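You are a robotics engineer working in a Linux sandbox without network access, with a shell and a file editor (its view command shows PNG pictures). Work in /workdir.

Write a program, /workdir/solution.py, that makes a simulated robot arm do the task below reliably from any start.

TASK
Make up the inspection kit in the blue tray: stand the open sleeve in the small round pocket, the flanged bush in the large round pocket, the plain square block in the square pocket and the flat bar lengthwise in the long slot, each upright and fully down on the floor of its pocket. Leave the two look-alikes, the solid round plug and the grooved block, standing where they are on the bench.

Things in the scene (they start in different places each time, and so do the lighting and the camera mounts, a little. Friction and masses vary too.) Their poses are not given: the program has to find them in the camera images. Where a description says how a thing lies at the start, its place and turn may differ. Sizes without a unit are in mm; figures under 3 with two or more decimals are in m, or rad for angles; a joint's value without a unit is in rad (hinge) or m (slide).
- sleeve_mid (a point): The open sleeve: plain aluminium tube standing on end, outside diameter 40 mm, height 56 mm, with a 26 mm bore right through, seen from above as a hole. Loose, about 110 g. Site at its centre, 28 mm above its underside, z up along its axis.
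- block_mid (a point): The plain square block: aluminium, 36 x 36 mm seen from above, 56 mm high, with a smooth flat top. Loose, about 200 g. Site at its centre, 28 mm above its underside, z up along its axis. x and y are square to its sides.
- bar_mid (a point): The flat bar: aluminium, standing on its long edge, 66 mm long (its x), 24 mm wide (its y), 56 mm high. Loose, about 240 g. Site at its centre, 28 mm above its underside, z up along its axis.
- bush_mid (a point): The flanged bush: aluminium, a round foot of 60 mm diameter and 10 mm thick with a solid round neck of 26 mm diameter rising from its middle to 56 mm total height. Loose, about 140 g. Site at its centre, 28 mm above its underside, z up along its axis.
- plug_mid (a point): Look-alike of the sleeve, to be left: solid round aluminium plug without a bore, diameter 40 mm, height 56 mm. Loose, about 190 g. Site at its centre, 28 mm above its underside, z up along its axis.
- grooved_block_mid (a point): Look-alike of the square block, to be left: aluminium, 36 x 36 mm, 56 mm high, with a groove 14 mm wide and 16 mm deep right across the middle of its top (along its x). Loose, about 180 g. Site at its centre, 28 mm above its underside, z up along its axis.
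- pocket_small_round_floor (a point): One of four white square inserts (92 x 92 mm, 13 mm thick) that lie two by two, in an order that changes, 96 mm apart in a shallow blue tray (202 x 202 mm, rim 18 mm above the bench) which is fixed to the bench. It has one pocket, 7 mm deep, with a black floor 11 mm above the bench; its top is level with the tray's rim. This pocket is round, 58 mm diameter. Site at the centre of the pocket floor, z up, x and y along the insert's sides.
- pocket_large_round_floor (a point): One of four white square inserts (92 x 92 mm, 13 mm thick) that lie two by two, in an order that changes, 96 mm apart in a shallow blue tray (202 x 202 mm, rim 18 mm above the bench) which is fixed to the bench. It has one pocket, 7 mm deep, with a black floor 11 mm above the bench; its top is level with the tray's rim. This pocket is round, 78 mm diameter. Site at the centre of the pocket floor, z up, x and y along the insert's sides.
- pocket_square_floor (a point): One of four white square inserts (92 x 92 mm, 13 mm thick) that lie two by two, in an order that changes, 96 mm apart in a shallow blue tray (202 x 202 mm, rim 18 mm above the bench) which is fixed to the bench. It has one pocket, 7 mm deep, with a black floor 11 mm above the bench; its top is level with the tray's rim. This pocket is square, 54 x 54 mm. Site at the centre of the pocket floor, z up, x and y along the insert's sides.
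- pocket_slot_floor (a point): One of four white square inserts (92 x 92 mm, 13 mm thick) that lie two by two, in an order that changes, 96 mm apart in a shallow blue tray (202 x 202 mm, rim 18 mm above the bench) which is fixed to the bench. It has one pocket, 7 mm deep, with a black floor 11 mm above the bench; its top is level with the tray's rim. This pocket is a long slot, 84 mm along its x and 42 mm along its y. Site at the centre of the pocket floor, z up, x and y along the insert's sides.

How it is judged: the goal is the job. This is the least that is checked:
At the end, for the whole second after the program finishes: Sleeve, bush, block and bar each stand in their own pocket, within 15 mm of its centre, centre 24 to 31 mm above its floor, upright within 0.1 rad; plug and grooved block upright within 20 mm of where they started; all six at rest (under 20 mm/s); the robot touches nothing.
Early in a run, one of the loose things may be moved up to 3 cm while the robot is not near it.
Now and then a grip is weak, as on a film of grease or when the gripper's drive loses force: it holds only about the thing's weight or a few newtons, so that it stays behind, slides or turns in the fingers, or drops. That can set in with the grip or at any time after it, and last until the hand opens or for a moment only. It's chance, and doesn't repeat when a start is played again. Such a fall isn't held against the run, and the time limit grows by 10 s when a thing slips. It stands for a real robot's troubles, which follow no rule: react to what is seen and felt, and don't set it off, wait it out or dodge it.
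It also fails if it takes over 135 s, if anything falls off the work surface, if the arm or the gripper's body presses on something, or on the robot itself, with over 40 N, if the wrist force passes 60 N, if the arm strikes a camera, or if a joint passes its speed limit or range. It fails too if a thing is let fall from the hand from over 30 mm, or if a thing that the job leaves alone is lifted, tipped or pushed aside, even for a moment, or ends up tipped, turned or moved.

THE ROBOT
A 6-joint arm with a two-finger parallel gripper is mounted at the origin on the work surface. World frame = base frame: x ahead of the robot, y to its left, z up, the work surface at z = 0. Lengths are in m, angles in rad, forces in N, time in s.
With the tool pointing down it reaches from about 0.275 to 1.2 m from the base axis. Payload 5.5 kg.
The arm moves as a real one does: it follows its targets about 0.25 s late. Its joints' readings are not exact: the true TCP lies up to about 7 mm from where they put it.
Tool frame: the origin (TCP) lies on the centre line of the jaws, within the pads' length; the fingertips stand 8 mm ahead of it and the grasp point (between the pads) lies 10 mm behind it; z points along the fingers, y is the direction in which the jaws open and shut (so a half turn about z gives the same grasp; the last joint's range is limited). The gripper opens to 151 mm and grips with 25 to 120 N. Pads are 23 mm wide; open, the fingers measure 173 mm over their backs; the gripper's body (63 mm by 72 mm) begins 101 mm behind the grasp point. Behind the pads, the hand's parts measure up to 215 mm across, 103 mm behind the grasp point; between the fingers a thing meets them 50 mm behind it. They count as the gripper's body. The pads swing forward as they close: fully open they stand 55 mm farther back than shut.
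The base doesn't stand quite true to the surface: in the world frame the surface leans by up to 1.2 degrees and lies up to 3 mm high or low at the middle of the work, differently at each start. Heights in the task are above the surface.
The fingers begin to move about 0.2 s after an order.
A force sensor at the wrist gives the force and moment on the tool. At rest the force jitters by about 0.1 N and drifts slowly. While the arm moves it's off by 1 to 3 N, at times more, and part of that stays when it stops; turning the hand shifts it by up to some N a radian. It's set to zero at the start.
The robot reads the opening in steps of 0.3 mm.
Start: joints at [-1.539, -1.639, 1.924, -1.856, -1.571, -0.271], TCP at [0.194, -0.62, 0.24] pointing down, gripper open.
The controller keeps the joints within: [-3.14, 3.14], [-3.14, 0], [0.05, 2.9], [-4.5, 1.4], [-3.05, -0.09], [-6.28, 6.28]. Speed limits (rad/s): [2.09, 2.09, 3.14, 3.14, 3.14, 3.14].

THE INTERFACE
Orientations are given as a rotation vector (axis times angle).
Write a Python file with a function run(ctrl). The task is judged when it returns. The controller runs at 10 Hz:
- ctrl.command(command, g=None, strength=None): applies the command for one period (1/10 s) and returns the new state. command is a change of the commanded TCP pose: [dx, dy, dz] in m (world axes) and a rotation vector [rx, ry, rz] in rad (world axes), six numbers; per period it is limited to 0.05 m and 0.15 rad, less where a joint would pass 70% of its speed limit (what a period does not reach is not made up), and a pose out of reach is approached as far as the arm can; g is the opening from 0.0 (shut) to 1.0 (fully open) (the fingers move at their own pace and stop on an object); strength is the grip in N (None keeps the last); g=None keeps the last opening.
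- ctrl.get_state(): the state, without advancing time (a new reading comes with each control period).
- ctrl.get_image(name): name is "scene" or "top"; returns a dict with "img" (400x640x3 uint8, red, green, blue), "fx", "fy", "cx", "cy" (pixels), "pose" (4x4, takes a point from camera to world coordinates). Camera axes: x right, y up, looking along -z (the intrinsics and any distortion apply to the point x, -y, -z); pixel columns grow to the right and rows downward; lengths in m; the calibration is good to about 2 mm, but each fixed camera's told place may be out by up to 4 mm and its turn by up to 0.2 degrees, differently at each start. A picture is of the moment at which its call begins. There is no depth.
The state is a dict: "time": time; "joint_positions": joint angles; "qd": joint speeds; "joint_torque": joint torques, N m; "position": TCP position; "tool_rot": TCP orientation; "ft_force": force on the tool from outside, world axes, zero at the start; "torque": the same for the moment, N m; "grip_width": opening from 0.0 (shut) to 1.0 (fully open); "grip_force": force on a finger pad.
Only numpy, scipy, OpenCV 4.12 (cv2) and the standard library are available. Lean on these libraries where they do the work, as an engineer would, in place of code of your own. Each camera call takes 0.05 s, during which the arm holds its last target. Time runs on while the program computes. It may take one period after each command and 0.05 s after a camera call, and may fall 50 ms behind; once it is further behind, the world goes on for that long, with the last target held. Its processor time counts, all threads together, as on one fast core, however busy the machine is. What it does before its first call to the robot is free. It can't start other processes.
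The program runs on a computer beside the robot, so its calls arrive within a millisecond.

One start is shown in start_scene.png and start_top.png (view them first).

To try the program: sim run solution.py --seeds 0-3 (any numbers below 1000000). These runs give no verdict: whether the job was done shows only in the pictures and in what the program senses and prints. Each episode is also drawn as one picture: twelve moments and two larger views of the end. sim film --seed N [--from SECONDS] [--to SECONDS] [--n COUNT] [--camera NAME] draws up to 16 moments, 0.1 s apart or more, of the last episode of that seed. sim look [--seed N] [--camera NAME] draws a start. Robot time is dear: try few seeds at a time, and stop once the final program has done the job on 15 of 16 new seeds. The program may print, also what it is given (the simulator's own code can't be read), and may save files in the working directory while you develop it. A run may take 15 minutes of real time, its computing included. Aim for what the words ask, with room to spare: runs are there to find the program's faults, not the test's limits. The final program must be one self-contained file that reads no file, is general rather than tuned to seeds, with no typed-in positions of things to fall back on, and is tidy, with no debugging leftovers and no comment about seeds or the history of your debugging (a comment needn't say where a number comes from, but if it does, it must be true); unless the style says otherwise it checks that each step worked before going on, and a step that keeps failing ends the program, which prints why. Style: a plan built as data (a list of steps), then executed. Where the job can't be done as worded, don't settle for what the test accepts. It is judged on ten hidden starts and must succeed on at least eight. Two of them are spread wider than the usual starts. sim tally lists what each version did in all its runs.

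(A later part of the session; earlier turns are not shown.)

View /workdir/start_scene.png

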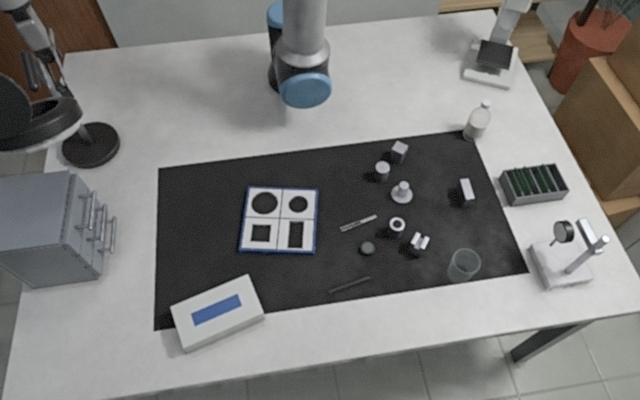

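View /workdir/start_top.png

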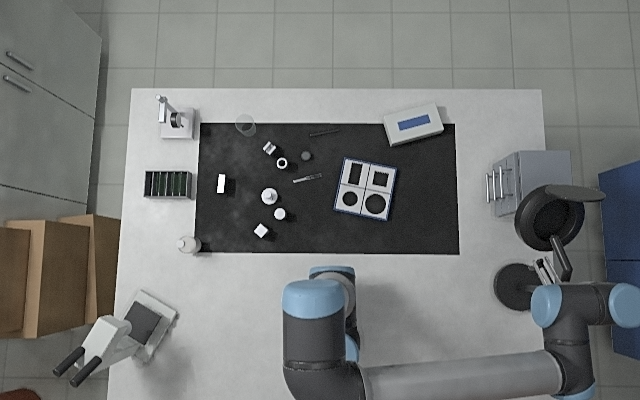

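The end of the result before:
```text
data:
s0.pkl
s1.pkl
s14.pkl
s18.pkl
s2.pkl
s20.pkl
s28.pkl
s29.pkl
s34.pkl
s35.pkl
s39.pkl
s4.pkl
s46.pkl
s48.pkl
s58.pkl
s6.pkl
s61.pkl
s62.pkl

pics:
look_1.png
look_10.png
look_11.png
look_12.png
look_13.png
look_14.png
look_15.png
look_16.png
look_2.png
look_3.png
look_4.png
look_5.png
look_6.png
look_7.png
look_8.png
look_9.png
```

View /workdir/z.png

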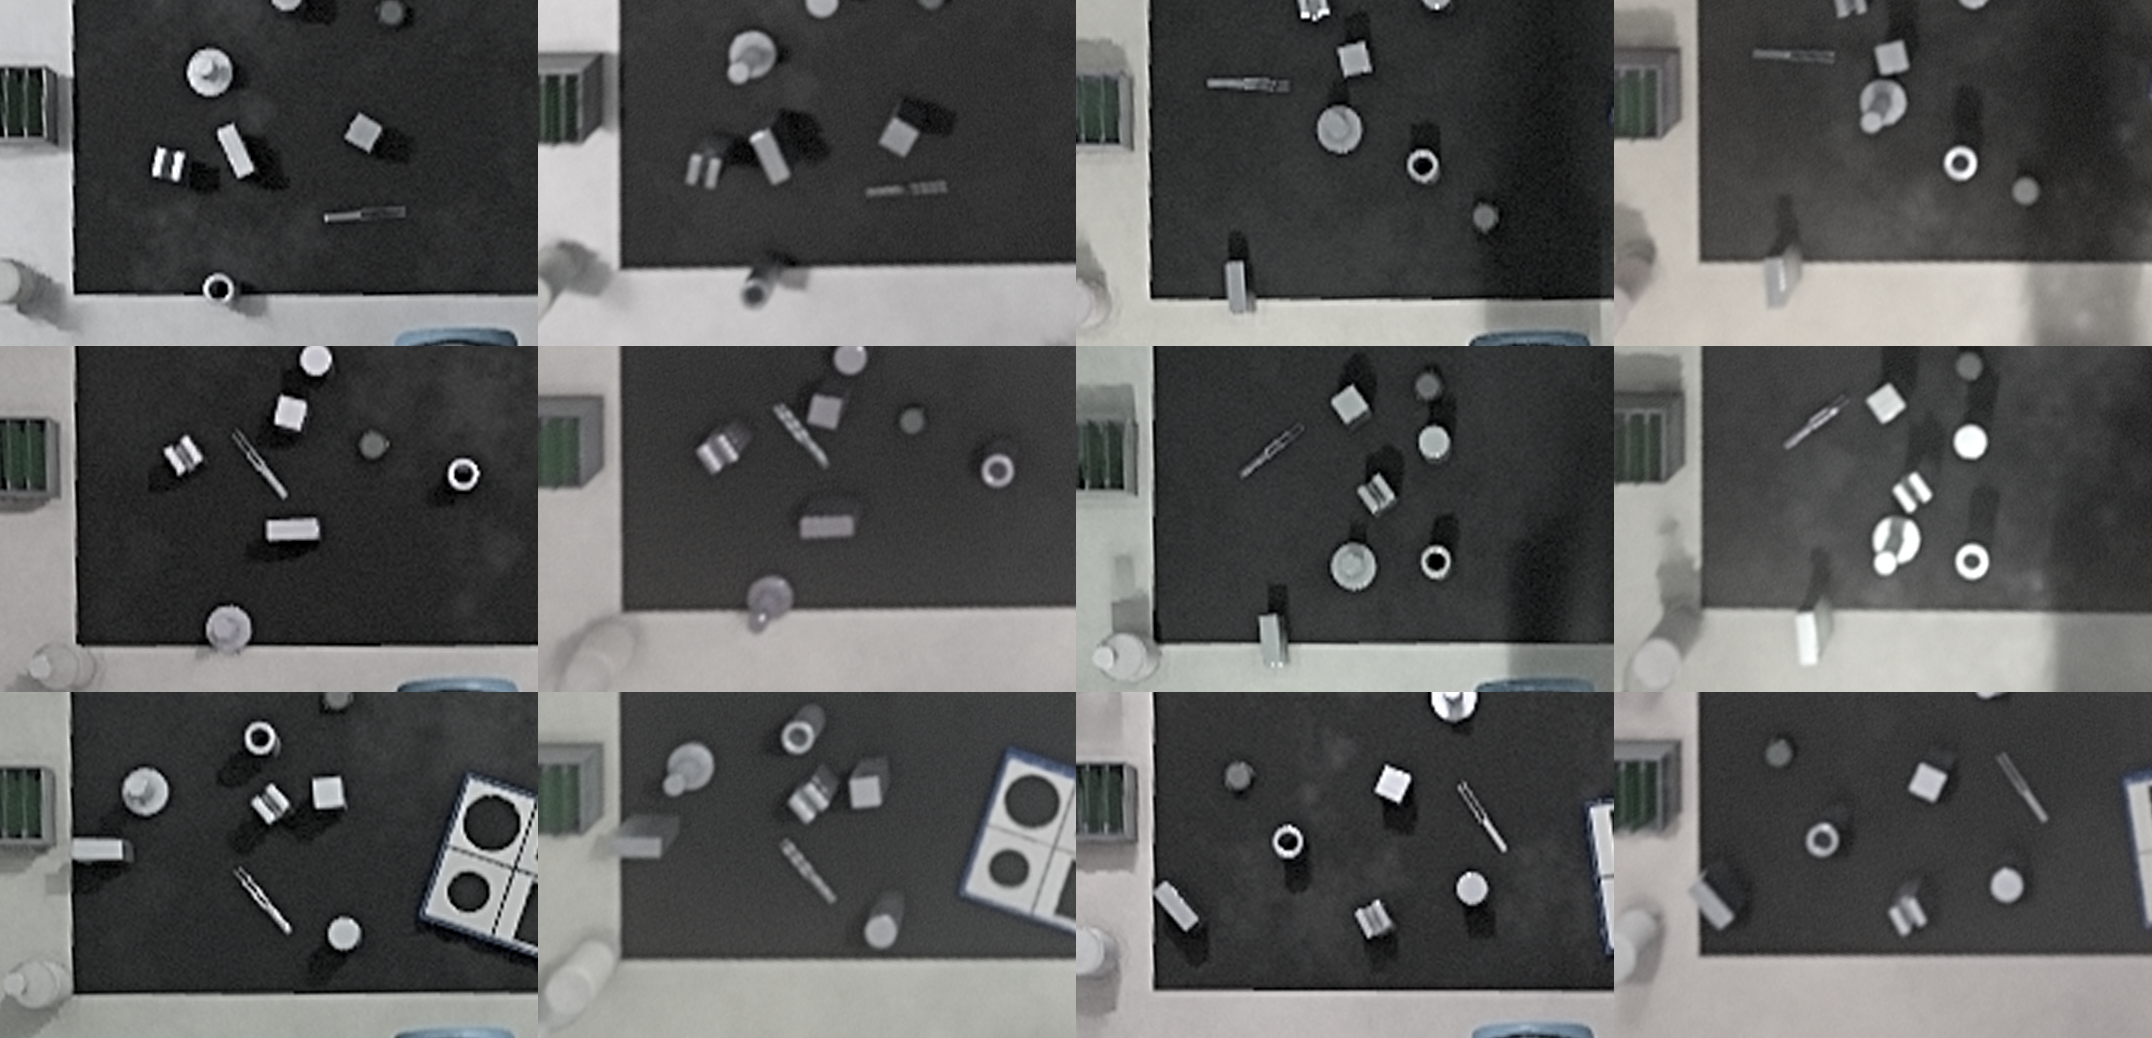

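```bash
cd /workdir; cat > vis.py <<'E'
import itertools
from dataclasses import dataclass

import cv2
import numpy as np
from scipy.optimize import linear_sum_assignment, minimize

cv2.setNumThreads(1)

# ---------------------------------------------------------------- geometry

PART_HEIGHT = 0.056
RIM_HEIGHT = 0.018
FLOOR_HEIGHT = 0.011
TRAY_SIDE = 0.202
POCKET_PITCH = 0.096
WORK_AREA = (0.24, 0.86, -0.56, 0.56)       # x and y limits of the search


def rot2(angle):
    c, s = np.cos(angle), np.sin(angle)
    return np.array([[c, -s], [s, c]])


def wrap(angle, period):
    return (angle + period / 2) % period - period / 2


def circle(diameter, z):
    """Outline samples, one row each: x, y, z and the direction of the outward normal."""
    a = np.linspace(0, 2 * np.pi, int(np.pi * diameter / 0.003), endpoint=False)
    return np.c_[diameter / 2 * np.cos(a), diameter / 2 * np.sin(a), np.full_like(a, z), a]


def rectangle(length, width, z, y=0.0):
    rows = []
    for side, (out, along) in enumerate([(length, width), (width, length)] * 2):
        t = np.linspace(-1, 1, max(2, int(along / 0.003))) * (along / 2 - 0.003)
        xy = np.c_[np.full_like(t, out / 2), t] @ rot2(side * np.pi / 2).T + [0, y]
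        rows.append(np.c_[xy, np.full_like(t, z), np.full_like(t, side * np.pi / 2)])
    return np.vstack(rows)


def placed(outline, xy, yaw):
    return np.c_[outline[:, :2] @ rot2(yaw).T + xy, outline[:, 2], outline[:, 3] + yaw]


@dataclass(frozen=True)
class Shape:
    edges: np.ndarray       # outlines of the faces that look up
    plain: np.ndarray       # places on those faces that show no edge
    period: float           # turn after which it looks the same; 0 if round
    radius: float           # of the footprint


H = PART_HEIGHT
NOWHERE = np.zeros((0, 4))
SHAPES = {
    "sleeve": Shape(np.r_[circle(.040, H), circle(.026, H)], NOWHERE, 0, .020),
    "plug": Shape(circle(.040, H), np.r_[circle(.024, H), circle(.012, H)], 0, .020),
    "bush": Shape(np.r_[circle(.060, .010), circle(.026, H)], NOWHERE, 0, .030),
    "block": Shape(rectangle(.036, .036, H), np.r_[circle(.020, H), circle(.012, H)], np.pi / 2, .0255),
    "grooved block": Shape(np.r_[rectangle(.036, .011, H, .0125), rectangle(.036, .011, H, -.0125)],
                           NOWHERE, np.pi, .0255),
    "bar": Shape(rectangle(.066, .024, H), rectangle(.048, .006, H), np.pi, .035),
}
POCKETS = {
    "small round": circle(.058, RIM_HEIGHT),
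    "large round": circle(.078, RIM_HEIGHT),
    "square": rectangle(.054, .054, RIM_HEIGHT),
    "slot": rectangle(.084, .042, RIM_HEIGHT),
}

# ---------------------------------------------------------------- vision


class Grid:
    """A raster over the bench: rows run along x, columns along y."""

    def __init__(self, area, step):
        self.origin, self.step = np.array([area[0], area[2]]), step
        self.shape = (int((area[1] - area[0]) / step) + 1, int((area[3] - area[2]) / step) + 1)

    def xy(self, cell):
        return self.origin + self.step * np.asarray(cell)

    def cell(self, xy):
        return (np.asarray(xy) - self.origin) / self.step

    def sample(self, raster, xy):
        cells = self.cell(xy).astype(np.float32).reshape(1, -1, 2)
        return cv2.remap(raster, cells[..., ::-1].copy(), None, cv2.INTER_LINEAR)[0]


def around(xy, reach):
    return xy[0] - reach, xy[0] + reach, xy[1] - reach, xy[1] + reach


def disc(radius):
    return cv2.getStructuringElement(cv2.MORPH_ELLIPSE, (2 * int(round(radius)) + 1,) * 2)


class View:
    """One camera's picture, resampled on level planes of the bench."""

    def __init__(self, frames, shift=(0.0, 0.0)):
        f = frames[0]
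        self.rgb = np.mean([frame["img"] for frame in frames], axis=0, dtype=np.float32)
        self.gray = cv2.cvtColor(self.rgb, cv2.COLOR_RGB2GRAY)
        self.eye = f["pose"][:3, 3] + [*shift, 0]
        self.matrix = np.array([[f["fx"], 0, -f["cx"]], [0, -f["fy"], -f["cy"]], [0, 0, -1]]) @ f["pose"][:3, :3].T

    def plane(self, image, grid, z):
        offset = [*grid.origin, z] - self.eye
        homography = self.matrix @ np.c_[[0, grid.step, 0], [grid.step, 0, 0], offset]
        return cv2.warpPerspective(image, homography, grid.shape[::-1], borderMode=cv2.BORDER_REPLICATE,
                                   flags=cv2.WARP_INVERSE_MAP | cv2.INTER_CUBIC)

    def gradient(self, grid, z):
        """Gray levels per mm along x and y."""
        flat = cv2.GaussianBlur(self.plane(self.gray, grid, z), None, 0.0015 / grid.step)
        scale = 0.001 / (8 * grid.step)
        return cv2.Sobel(flat, -1, 0, 1, scale=scale), cv2.Sobel(flat, -1, 1, 0, scale=scale)

    def edges(self, grid, z):
        """Contrast-normalised edges, blind to which side is brighter: cos and sin of the
        doubled direction, and the strength relative to the wider neighbourhood."""
        gx, gy = self.gradient(grid, z)
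        power = gx * gx + gy * gy
        near = cv2.dilate(power, disc(0.004 / grid.step)) + 1.5 ** 2
        wide = cv2.dilate(power, np.ones((int(0.024 / grid.step) | 1,) * 2, np.uint8)) + 1.5 ** 2
        return cv2.merge([(gx * gx - gy * gy) / near, 2 * gx * gy / near, np.sqrt(power / wide)])

    def parallax(self, xy, z):
        """How far a point's place on the plane z moves per metre that the plane is raised."""
        return (self.eye[:2] - xy) / (self.eye[2] - z)


def model_terms(shape, xy, yaw):
    """Sample points of a shape and their weights on the three edge channels."""
    edges, plain = placed(shape.edges, xy, yaw), placed(shape.plain, xy, yaw)
    weights = np.zeros((len(edges) + len(plain), 3))
    weights[:len(edges), :2] = np.c_[np.cos(2 * edges[:, 3]), np.sin(2 * edges[:, 3])] / len(edges)
    weights[len(edges):, 2] = -0.5 / max(len(plain), 1)
    return np.r_[edges, plain][:, :3], weights


class EdgeMaps:
    """Both cameras' edges over an area, for things that stand at height `base`."""

    def __init__(self, views, area, step, base):
        self.views, self.grid, self.base, self.cache = views, Grid(area, step), base, {}

    def at(self, i, z):
        if (i, z) not in self.cache:
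            self.cache[i, z] = self.views[i].edges(self.grid, self.base + z)
        return self.cache[i, z]

    def response(self, i, shape, yaw):
        points, weights = model_terms(shape, (0, 0), yaw)
        half = int(np.abs(points[:, :2]).max() / self.grid.step) + 2
        total = 0
        for z in np.unique(points[:, 2]):
            level = points[:, 2] == z
            kernel = np.zeros((2 * half + 1, 2 * half + 1, 3), np.float32)
            cells = np.rint(points[level, :2] / self.grid.step).astype(int) + half
            np.add.at(kernel, tuple(cells.T), weights[level])
            padded = cv2.copyMakeBorder(self.at(i, z), *[half] * 4, cv2.BORDER_CONSTANT)
            total = total + cv2.matchTemplate(padded, kernel, cv2.TM_CCORR)
        return total

    def score(self, i, shape, xy, yaw):
        points, weights = model_terms(shape, xy, yaw)
        return sum(np.sum(self.grid.sample(self.at(i, z), points[points[:, 2] == z, :2]) * weights[points[:, 2] == z])
                   for z in np.unique(points[:, 2]))


@dataclass
class Sighting:
    xy: np.ndarray
    yaw: float
    base: float         # height of what it stands on, by stereo
    score: float


def polish(function, start, steps):
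    simplex = np.vstack([np.zeros(len(steps)), np.eye(len(steps))])
    best = minimize(lambda u: -function(start + u * steps), simplex[0], method="Nelder-Mead",
                    options=dict(initial_simplex=simplex, xatol=0.08, fatol=1e-3, maxfev=150))
    return start + best.x * steps, -best.fun


def candidates(maps, shape, count, blocked=()):
    """The best few (xy, yaw) of a shape. The cameras may disagree a little."""
    yaws = np.arange(0, shape.period - 1e-6, np.radians(15)) if shape.period else [0.0]
    slack = disc(0.007 / maps.grid.step)
    stack = np.array([maps.response(0, shape, yaw) + cv2.dilate(maps.response(1, shape, yaw), slack) for yaw in yaws])
    best, found = stack.max(axis=0), []

    def suppress(xy, radius):
        centre = np.rint(maps.grid.cell(xy)).astype(int)[::-1]
        cv2.circle(best, centre.tolist(), int(radius / maps.grid.step), -9.0, -1)

    for xy in blocked:
        suppress(xy, 0.025)
    for _ in range(count):
        cell = np.unravel_index(best.argmax(), best.shape)
        found.append((maps.grid.xy(cell), yaws[stack[(slice(None), *cell)].argmax()], best[cell] / 2))
        suppress(found[-1][0], 0.02)
    return found


def measure(views, shape, xy, yaw, base):
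    """Fit a shape to both pictures near a first guess and triangulate it."""
    maps = EdgeMaps(views, around(xy, shape.radius + 0.03), 0.001, base)
    rays = [view.parallax(xy, base + shape.edges[:, 2].mean()) for view in views]
    along = rays[1] - rays[0]
    across = rot2(np.pi / 2) @ along / np.linalg.norm(along)

    def fit(p):
        first = maps.score(0, shape, p[:2] - p[3] * rays[0], p[2])
        second = maps.score(1, shape, p[:2] - p[3] * rays[1] + p[4] * across, p[2])
        return (first + second) / 2 - 0.02 * (p[4] / 0.003) ** 2 - 0.02 * (p[3] / 0.012) ** 2

    start = max((np.r_[xy + rise * rays[0], yaw, rise, 0] for rise in np.linspace(-0.012, 0.012, 9)), key=fit)
    p, score = polish(fit, start, np.array([0.0015, 0.0015, 0.08 if shape.period else 0, 0.002, 0.001]))
    return Sighting(p[:2] + p[4] * across / 2, p[2], base + p[3], score)


def find_parts(views):
    """All six parts: each gets the place that explains the pictures best as a whole."""
    maps = EdgeMaps(views, WORK_AREA, 0.0025, 0.0)
    places, seen = [], {}
    for row, shape in enumerate(SHAPES.values()):
        found = candidates(maps, shape, 4)
        for xy, yaw, rough in found:
            if rough < 0.6 * found[0][2]:
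                break
            sighting = measure(views, shape, xy, yaw, 0.0)
            near = [np.linalg.norm(sighting.xy - place) < 0.035 for place in places]
            if not any(near):
                places.append(sighting.xy)
            key = row, (near + [True]).index(True)
            if key not in seen or seen[key].score < sighting.score:
                seen[key] = sighting
    table = np.zeros((len(SHAPES), len(places) + len(SHAPES)))
    for key, sighting in seen.items():
        table[key] = sighting.score
    global TAB; TAB=table,places
    return {name: seen.get(key) for name, key in zip(SHAPES, zip(*linear_sum_assignment(table, maximize=True)))}


def find_tray(views):
    """Pose of each pocket in the first view, the match quality, and the second view's offset."""
    grid = Grid(WORK_AREA, 0.004)
    rgb = views[0].plane(views[0].rgb, grid, RIM_HEIGHT)
    blue = np.clip(rgb[..., 2] - rgb[..., 0] - 6, 0, 20)
    half, best = int(0.75 * TRAY_SIDE / grid.step), (-np.inf,)
    for yaw in np.radians(np.arange(-45, 45, 3)):
        kernel = np.zeros((2 * half + 1,) * 2, np.float32)
        for side, weight in ((TRAY_SIDE - 0.005, 1), (TRAY_SIDE - 0.04, -1)):
            cells = np.rint(placed(rectangle(side, side, 0), (0, 0), yaw)[:, :2] / grid.step).astype(int) + half
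            np.add.at(kernel, tuple(cells.T), weight)
        _, peak, _, cell = cv2.minMaxLoc(cv2.filter2D(blue, -1, kernel, borderType=cv2.BORDER_CONSTANT))
        if peak > best[0]:
            best = peak, grid.xy(cell[::-1]), yaw
    _, centre, yaw = best

    grid = Grid(around(centre, 0.17), 0.001)
    seats = np.array([[1, 1], [-1, 1], [-1, -1], [1, -1]]) * POCKET_PITCH / 2
    fields = [cv2.merge(view.gradient(grid, RIM_HEIGHT)) for view in views]

    def contrast(i, outline, pose):
        """Mean brightening outward across the pockets' edges. Where the camera sees
        a pocket's white wall, the dark area ends at the foot of that wall."""
        points = placed(outline, pose[:2], pose[2])
        normals = np.c_[np.cos(points[:, 3]), np.sin(points[:, 3])]
        ray = views[i].parallax(pose[:2], RIM_HEIGHT)
        xy = points[:, :2] + np.outer(normals @ ray < 0, ray) * (RIM_HEIGHT - FLOOR_HEIGHT)
        return np.mean(np.sum(grid.sample(fields[i], xy) * normals, axis=1))

    def best_shift(i, outline, pose, reach):
        shifts = itertools.product(np.arange(-reach, reach + 1e-6, 0.003), repeat=2)
        return max(((contrast(i, outline, pose + [*s, 0]), pose + [*s, 0]) for s in shifts), key=lambda r: r[0])

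    pose = np.r_[centre, yaw]
    table, turns = np.zeros((4, 4)), np.zeros((4, 4))
    for (row, name), (column, seat) in itertools.product(enumerate(POCKETS), enumerate(seats)):
        table[row, column], turns[row, column] = max(
            (best_shift(0, placed(POCKETS[name], seat, turn), pose, 0.003)[0], turn)
            for turn in ((0, np.pi / 2) if name == "slot" else (0,)))
    layout = {name: (seats[c], turns[r, c]) for name, r, c in zip(POCKETS, *linear_sum_assignment(table, maximize=True))}
    outline = np.vstack([placed(POCKETS[name], *layout[name]) for name in POCKETS])
    poses, scores = zip(*(polish(lambda p: contrast(i, outline, p), best_shift(i, outline, pose, 0.015)[1],
                                 np.array([0.001, 0.001, 0.015])) for i in range(2)))
    pockets = {name: (poses[0][:2] + rot2(poses[0][2]) @ seat, poses[0][2] + turn) for name, (seat, turn) in layout.items()}
    return pockets, scores, poses
E
cat > tv.py <<'E'
import vis,pickle,glob,time,sys,cv2,numpy as np
from vis import *
np.set_printoptions(precision=2,suppress=True,linewidth=200)
tiles=[]
for f in sorted(glob.glob('data/s*.pkl')):
    d=pickle.load(open(f,'rb'))
    fr=[[i for n,i in d['im'] if n==c][:2] for c in ('top','scene')]
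    t=time.process_time()
    v=[View(x) for x in fr]
    pk,sc,po=find_tray(v); t1=time.process_time()
    sh=po[0][:2]-po[1][:2]
    v[1]=View(fr[1],sh)
    P=find_parts(v); t2=time.process_time()
    print(f,'t',round(t1-t,2),round(t2-t1,2),'tray',np.array(sc),'shift',sh*1e3,np.degrees(po[0][2]-po[1][2]).round(2))
    T,pl=vis.TAB
    A=np.array([[*(p.xy-po[0][:2])] for p in P.values()]);b=np.array([p.base for p in P.values()])
    c=np.linalg.lstsq(A,b,rcond=None)[0]
    alt=[]
    for r in range(6):
        rr,cc=linear_sum_assignment(T,maximize=True);T2=T.copy();T2[r,cc[r]]=-9;r2,c2=linear_sum_assignment(T2,maximize=True);alt.append(T[rr,cc].sum()-T2[r2,c2].sum())
    print('   score',np.array([p.score for p in P.values()]),'margin',np.array(alt),'base',b*1e3,'tilt',np.degrees(c),'res',(b-A@c)*1e3)
    g=Grid((.27,.8,-.45,.52),.002)
    im=np.clip(v[0].plane(v[0].rgb,g,.056),0,255).astype('uint8').copy()
    for n,p in P.items():
        for q in placed(SHAPES[n].edges,p.xy,p.yaw): im[tuple(np.rint(g.cell(q[:2])).astype(int))]=(255,0,0)
        cv2.putText(im,n,(g.cell(p.xy)[::-1]+[12,0]).astype(int).tolist(),0,.4,(255,255,0))
    for n,(xy,y) in pk.items():
        for q in placed(POCKETS[n],xy,y): im[tuple(np.rint(g.cell(q[:2]+v[0].parallax(xy,.018)*.038)).astype(int))]=(0,255,0)
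    cv2.putText(im,f,(5,15),0,.5,(255,0,0));tiles.append(im)
while len(tiles)%4: tiles.append(tiles[0]*0)
cv2.imwrite('z.png',np.vstack([np.hstack(tiles[i:i+4]) for i in range(0,len(tiles),4)])[...,::-1])
E
OMP_NUM_THREADS=1 python3 tv.py
```

View /workdir/z.png

```text
data/s0.pkl t 0.11 1.21 tray [31.55 16.85] shift [13.07  0.45] -0.11
   score [0.63 0.69 0.6  0.61 0.54 0.71] margin [0.58 0.44 0.6  0.17 0.22 0.18] base [-0.    2.17 -1.61 -0.22  0.3  -0.56] tilt [-0.66  0.22] res [ 0.2   0.44  0.09  0.27 -0.38 -0.79]
data/s1.pkl t 0.11 1.2 tray [29.33 19.93] shift [-4.61  7.31] 0.07
   score [0.56 0.57 0.49 0.64 0.49 0.54] margin [0.56 0.37 0.2  0.22 0.14 0.11] base [ 3.88 -6.3  -3.57 -3.    0.76 -6.64] tilt [-1.88 -0.65] res [ 1.07 -1.94 -4.62  1.5   3.62 -2.59]
data/s14.pkl t 0.11 1.17 tray [28.28 17.09] shift [ 0.44 -0.72] 0.01
   score [0.73 0.71 0.64 0.71 0.64 0.64] margin [0.43 0.43 0.64 0.25 0.26 0.22] base [-3.14 -3.81 -5.24 -4.01 -5.6  -8.47] tilt [ 0.3  -0.76] res [-0.82 -1.01  0.26 -0.16  1.61 -1.04]
data/s18.pkl t 0.1 1.15 tray [30.43 19.51] shift [-0.09 -0.47] 0.14
   score [0.69 0.79 0.6  0.67 0.6  0.53] margin [0.46 0.46 0.6  0.33 0.25 0.01] base [-3.45 -0.29 -2.53 -1.68 -0.14 -7.09] tilt [ 0.93 -0.2 ] res [ 0.   -0.54  0.43 -0.16  0.34 -0.2 ]
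data/s2.pkl t 0.12 1.14 tray [26.99 17.22] shift [ 3.49 -4.68] -0.24
   score [0.57 0.78 0.58 0.68 0.69 0.65] margin [0.57 0.78 0.58 0.27 0.69 0.12] base [3.74 5.8  6.07 3.08 6.1  3.59] tilt [0.41 0.43] res [ 0.14  0.15  0.26 -0.57  0.86 -1.12]
data/s20.pkl t 0.11 1.19 tray [24.31 18.91] shift [ 3.03 -2.09] 0.1
   score [0.7  0.72 0.59 0.67 0.66 0.71] margin [0.45 0.45 0.25 0.22 0.39 0.12] base [-11.16 -10.25 -14.07 -11.1  -12.68  -7.41] tilt [ 0.65 -1.15] res [-0.34 -0.9   0.14  0.26  0.84 -0.6 ]
data/s28.pkl t 0.11 1.17 tray [29.84 17.33] shift [ 0.85 -0.76] 0.13
   score [0.76 0.71 0.62 0.68 0.64 0.57] margin [0.46 0.46 0.62 0.25 0.64 0.08] base [-2.46 -3.91 -3.19 -1.6  -3.63 -4.04] tilt [ 0.42 -0.54] res [-0.56 -1.15  0.68 -0.   -1.23  0.92]
data/s29.pkl t 0.11 1.12 tray [30.23 19.08] shift [0.14 2.  ] 0.65
   score [0.77 0.74 0.55 0.62 0.7  0.64] margin [0.77 0.49 0.23 0.15 0.7  0.08] base [-10.09 -16.84 -11.   -14.42 -12.   -14.59] tilt [-0.67 -1.59] res [-0.54 -0.06 -1.59  0.65  0.7   0.16]
data/s34.pkl t 0.11 1.12 tray [24.89 17.74] shift [-0.42 -1.31] -0.06
   score [0.69 0.77 0.63 0.69 0.7  0.69] margin [0.44 0.44 0.63 0.27 0.7  0.16] base [ 0.14 -0.76 -1.32 -1.74 -0.95 -1.78] tilt [-0.33 -0.15] res [ 0.7  -0.67  0.08 -0.96  0.66 -0.74]
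data/s35.pkl t 0.1 1.03 tray [25.06 20.  ] shift [0.51 5.1 ] -0.05
   score [0.64 0.74 0.63 0.66 0.64 0.71] margin [0.4  0.4  0.63 0.23 0.64 0.28] base [-1.06 -0.79 -0.73 -1.06  1.09 -0.96] tilt [-0.04 -0.05] res [-0.74 -0.56 -0.3  -0.74  1.66 -0.47]
data/s39.pkl t 0.1 1.03 tray [30.46 18.11] shift [-4.12 -4.78] -0.14
   score [0.75 0.75 0.51 0.66 0.68 0.69] margin [0.42 0.42 0.21 0.2  0.48 0.69] base [-0.48  3.3  -0.56  3.59  0.58  0.52] tilt [0.74 0.18] res [-1.01  0.26  0.48  1.33 -1.42  0.22]
data/s4.pkl t 0.1 1.15 tray [30.85 18.15] shift [ 3.99 -1.21] -0.35
   score [0.76 0.74 0.63 0.56 0.68 0.63] margin [0.48 0.48 0.27 0.1  0.34 0.21] base [-0.78 -1.18 -1.93  3.07 -2.58 -0.34] tilt [-0.82  0.07] res [-0.39  0.88 -0.4  -0.04 -0.65  0.13]
data/s46.pkl t 0.11 1.13 tray [27.5  17.09] shift [ 5.37 -2.39] 0.24
   score [0.59 0.73 0.53 0.69 0.67 0.6 ] margin [0.59 0.73 0.23 0.24 0.36 0.14] base [-4.02 -6.96 -8.45 -8.69 -7.55 -8.91] tilt [-0.41 -1.05] res [ 1.44 -0.31 -0.93  0.34  0.   -0.22]
data/s48.pkl t 0.11 1.19 tray [28.33 14.9 ] shift [ 5.03 -1.76] 0.07
   score [0.72 0.78 0.6  0.69 0.57 0.71] margin [0.44 0.44 0.27 0.28 0.23 0.28] base [-5.85 -5.74 -7.51 -5.7  -7.72 -6.46] tilt [-0.44 -0.88] res [-1.87 -0.76  1.49 -0.28 -0.2   0.12]
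data/s58.pkl t 0.11 1.14 tray [22.69 18.65] shift [3.35 0.27] -0.03
   score [0.72 0.72 0.6  0.61 0.6  0.59] margin [0.46 0.46 0.6  0.2  0.42 0.  ] base [-2.99  1.8  -3.48  1.68  0.32 -7.67] tilt [-0.93  0.12] res [-1.11  0.38 -1.06  0.89 -0.37 -8.35]
data/s6.pkl t 0.1 1.12 tray [26.4  18.91] shift [ 0.94 -3.06] 0.04
   score [0.73 0.72 0.57 0.64 0.7  0.7 ] margin [0.49 0.49 0.23 0.19 0.46 0.09] base [-1.54 -1.15 -3.04 -2.26 -2.48 -3.44] tilt [-0.55 -0.2 ] res [-0.    0.96 -1.96 -0.14  0.16 -0.01]
data/s61.pkl t 0.1 1.06 tray [30.19 15.75] shift [-2.96 -3.99] -0.2
   score [0.73 0.78 0.61 0.68 0.67 0.67] margin [0.49 0.49 0.61 0.29 0.49 0.22] base [ 1.62 -0.96  3.04  0.96  0.31  0.78] tilt [0.57 0.1 ] res [ 0.45 -1.1   0.26 -0.71  0.34  0.18]
data/s62.pkl t 0.1 1.01 tray [27.55 17.39] shift [-5.86 -0.66] 0.01
   score [0.71 0.69 0.55 0.68 0.66 0.69] margin [0.43 0.43 0.24 0.68 0.66 0.07] base [ -3.59 -10.14  -5.21  -8.16  -6.64  -5.96] tilt [ 0.16 -1.08] res [-0.55  0.13 -0.46 -0.14  0.14  0.42]
```

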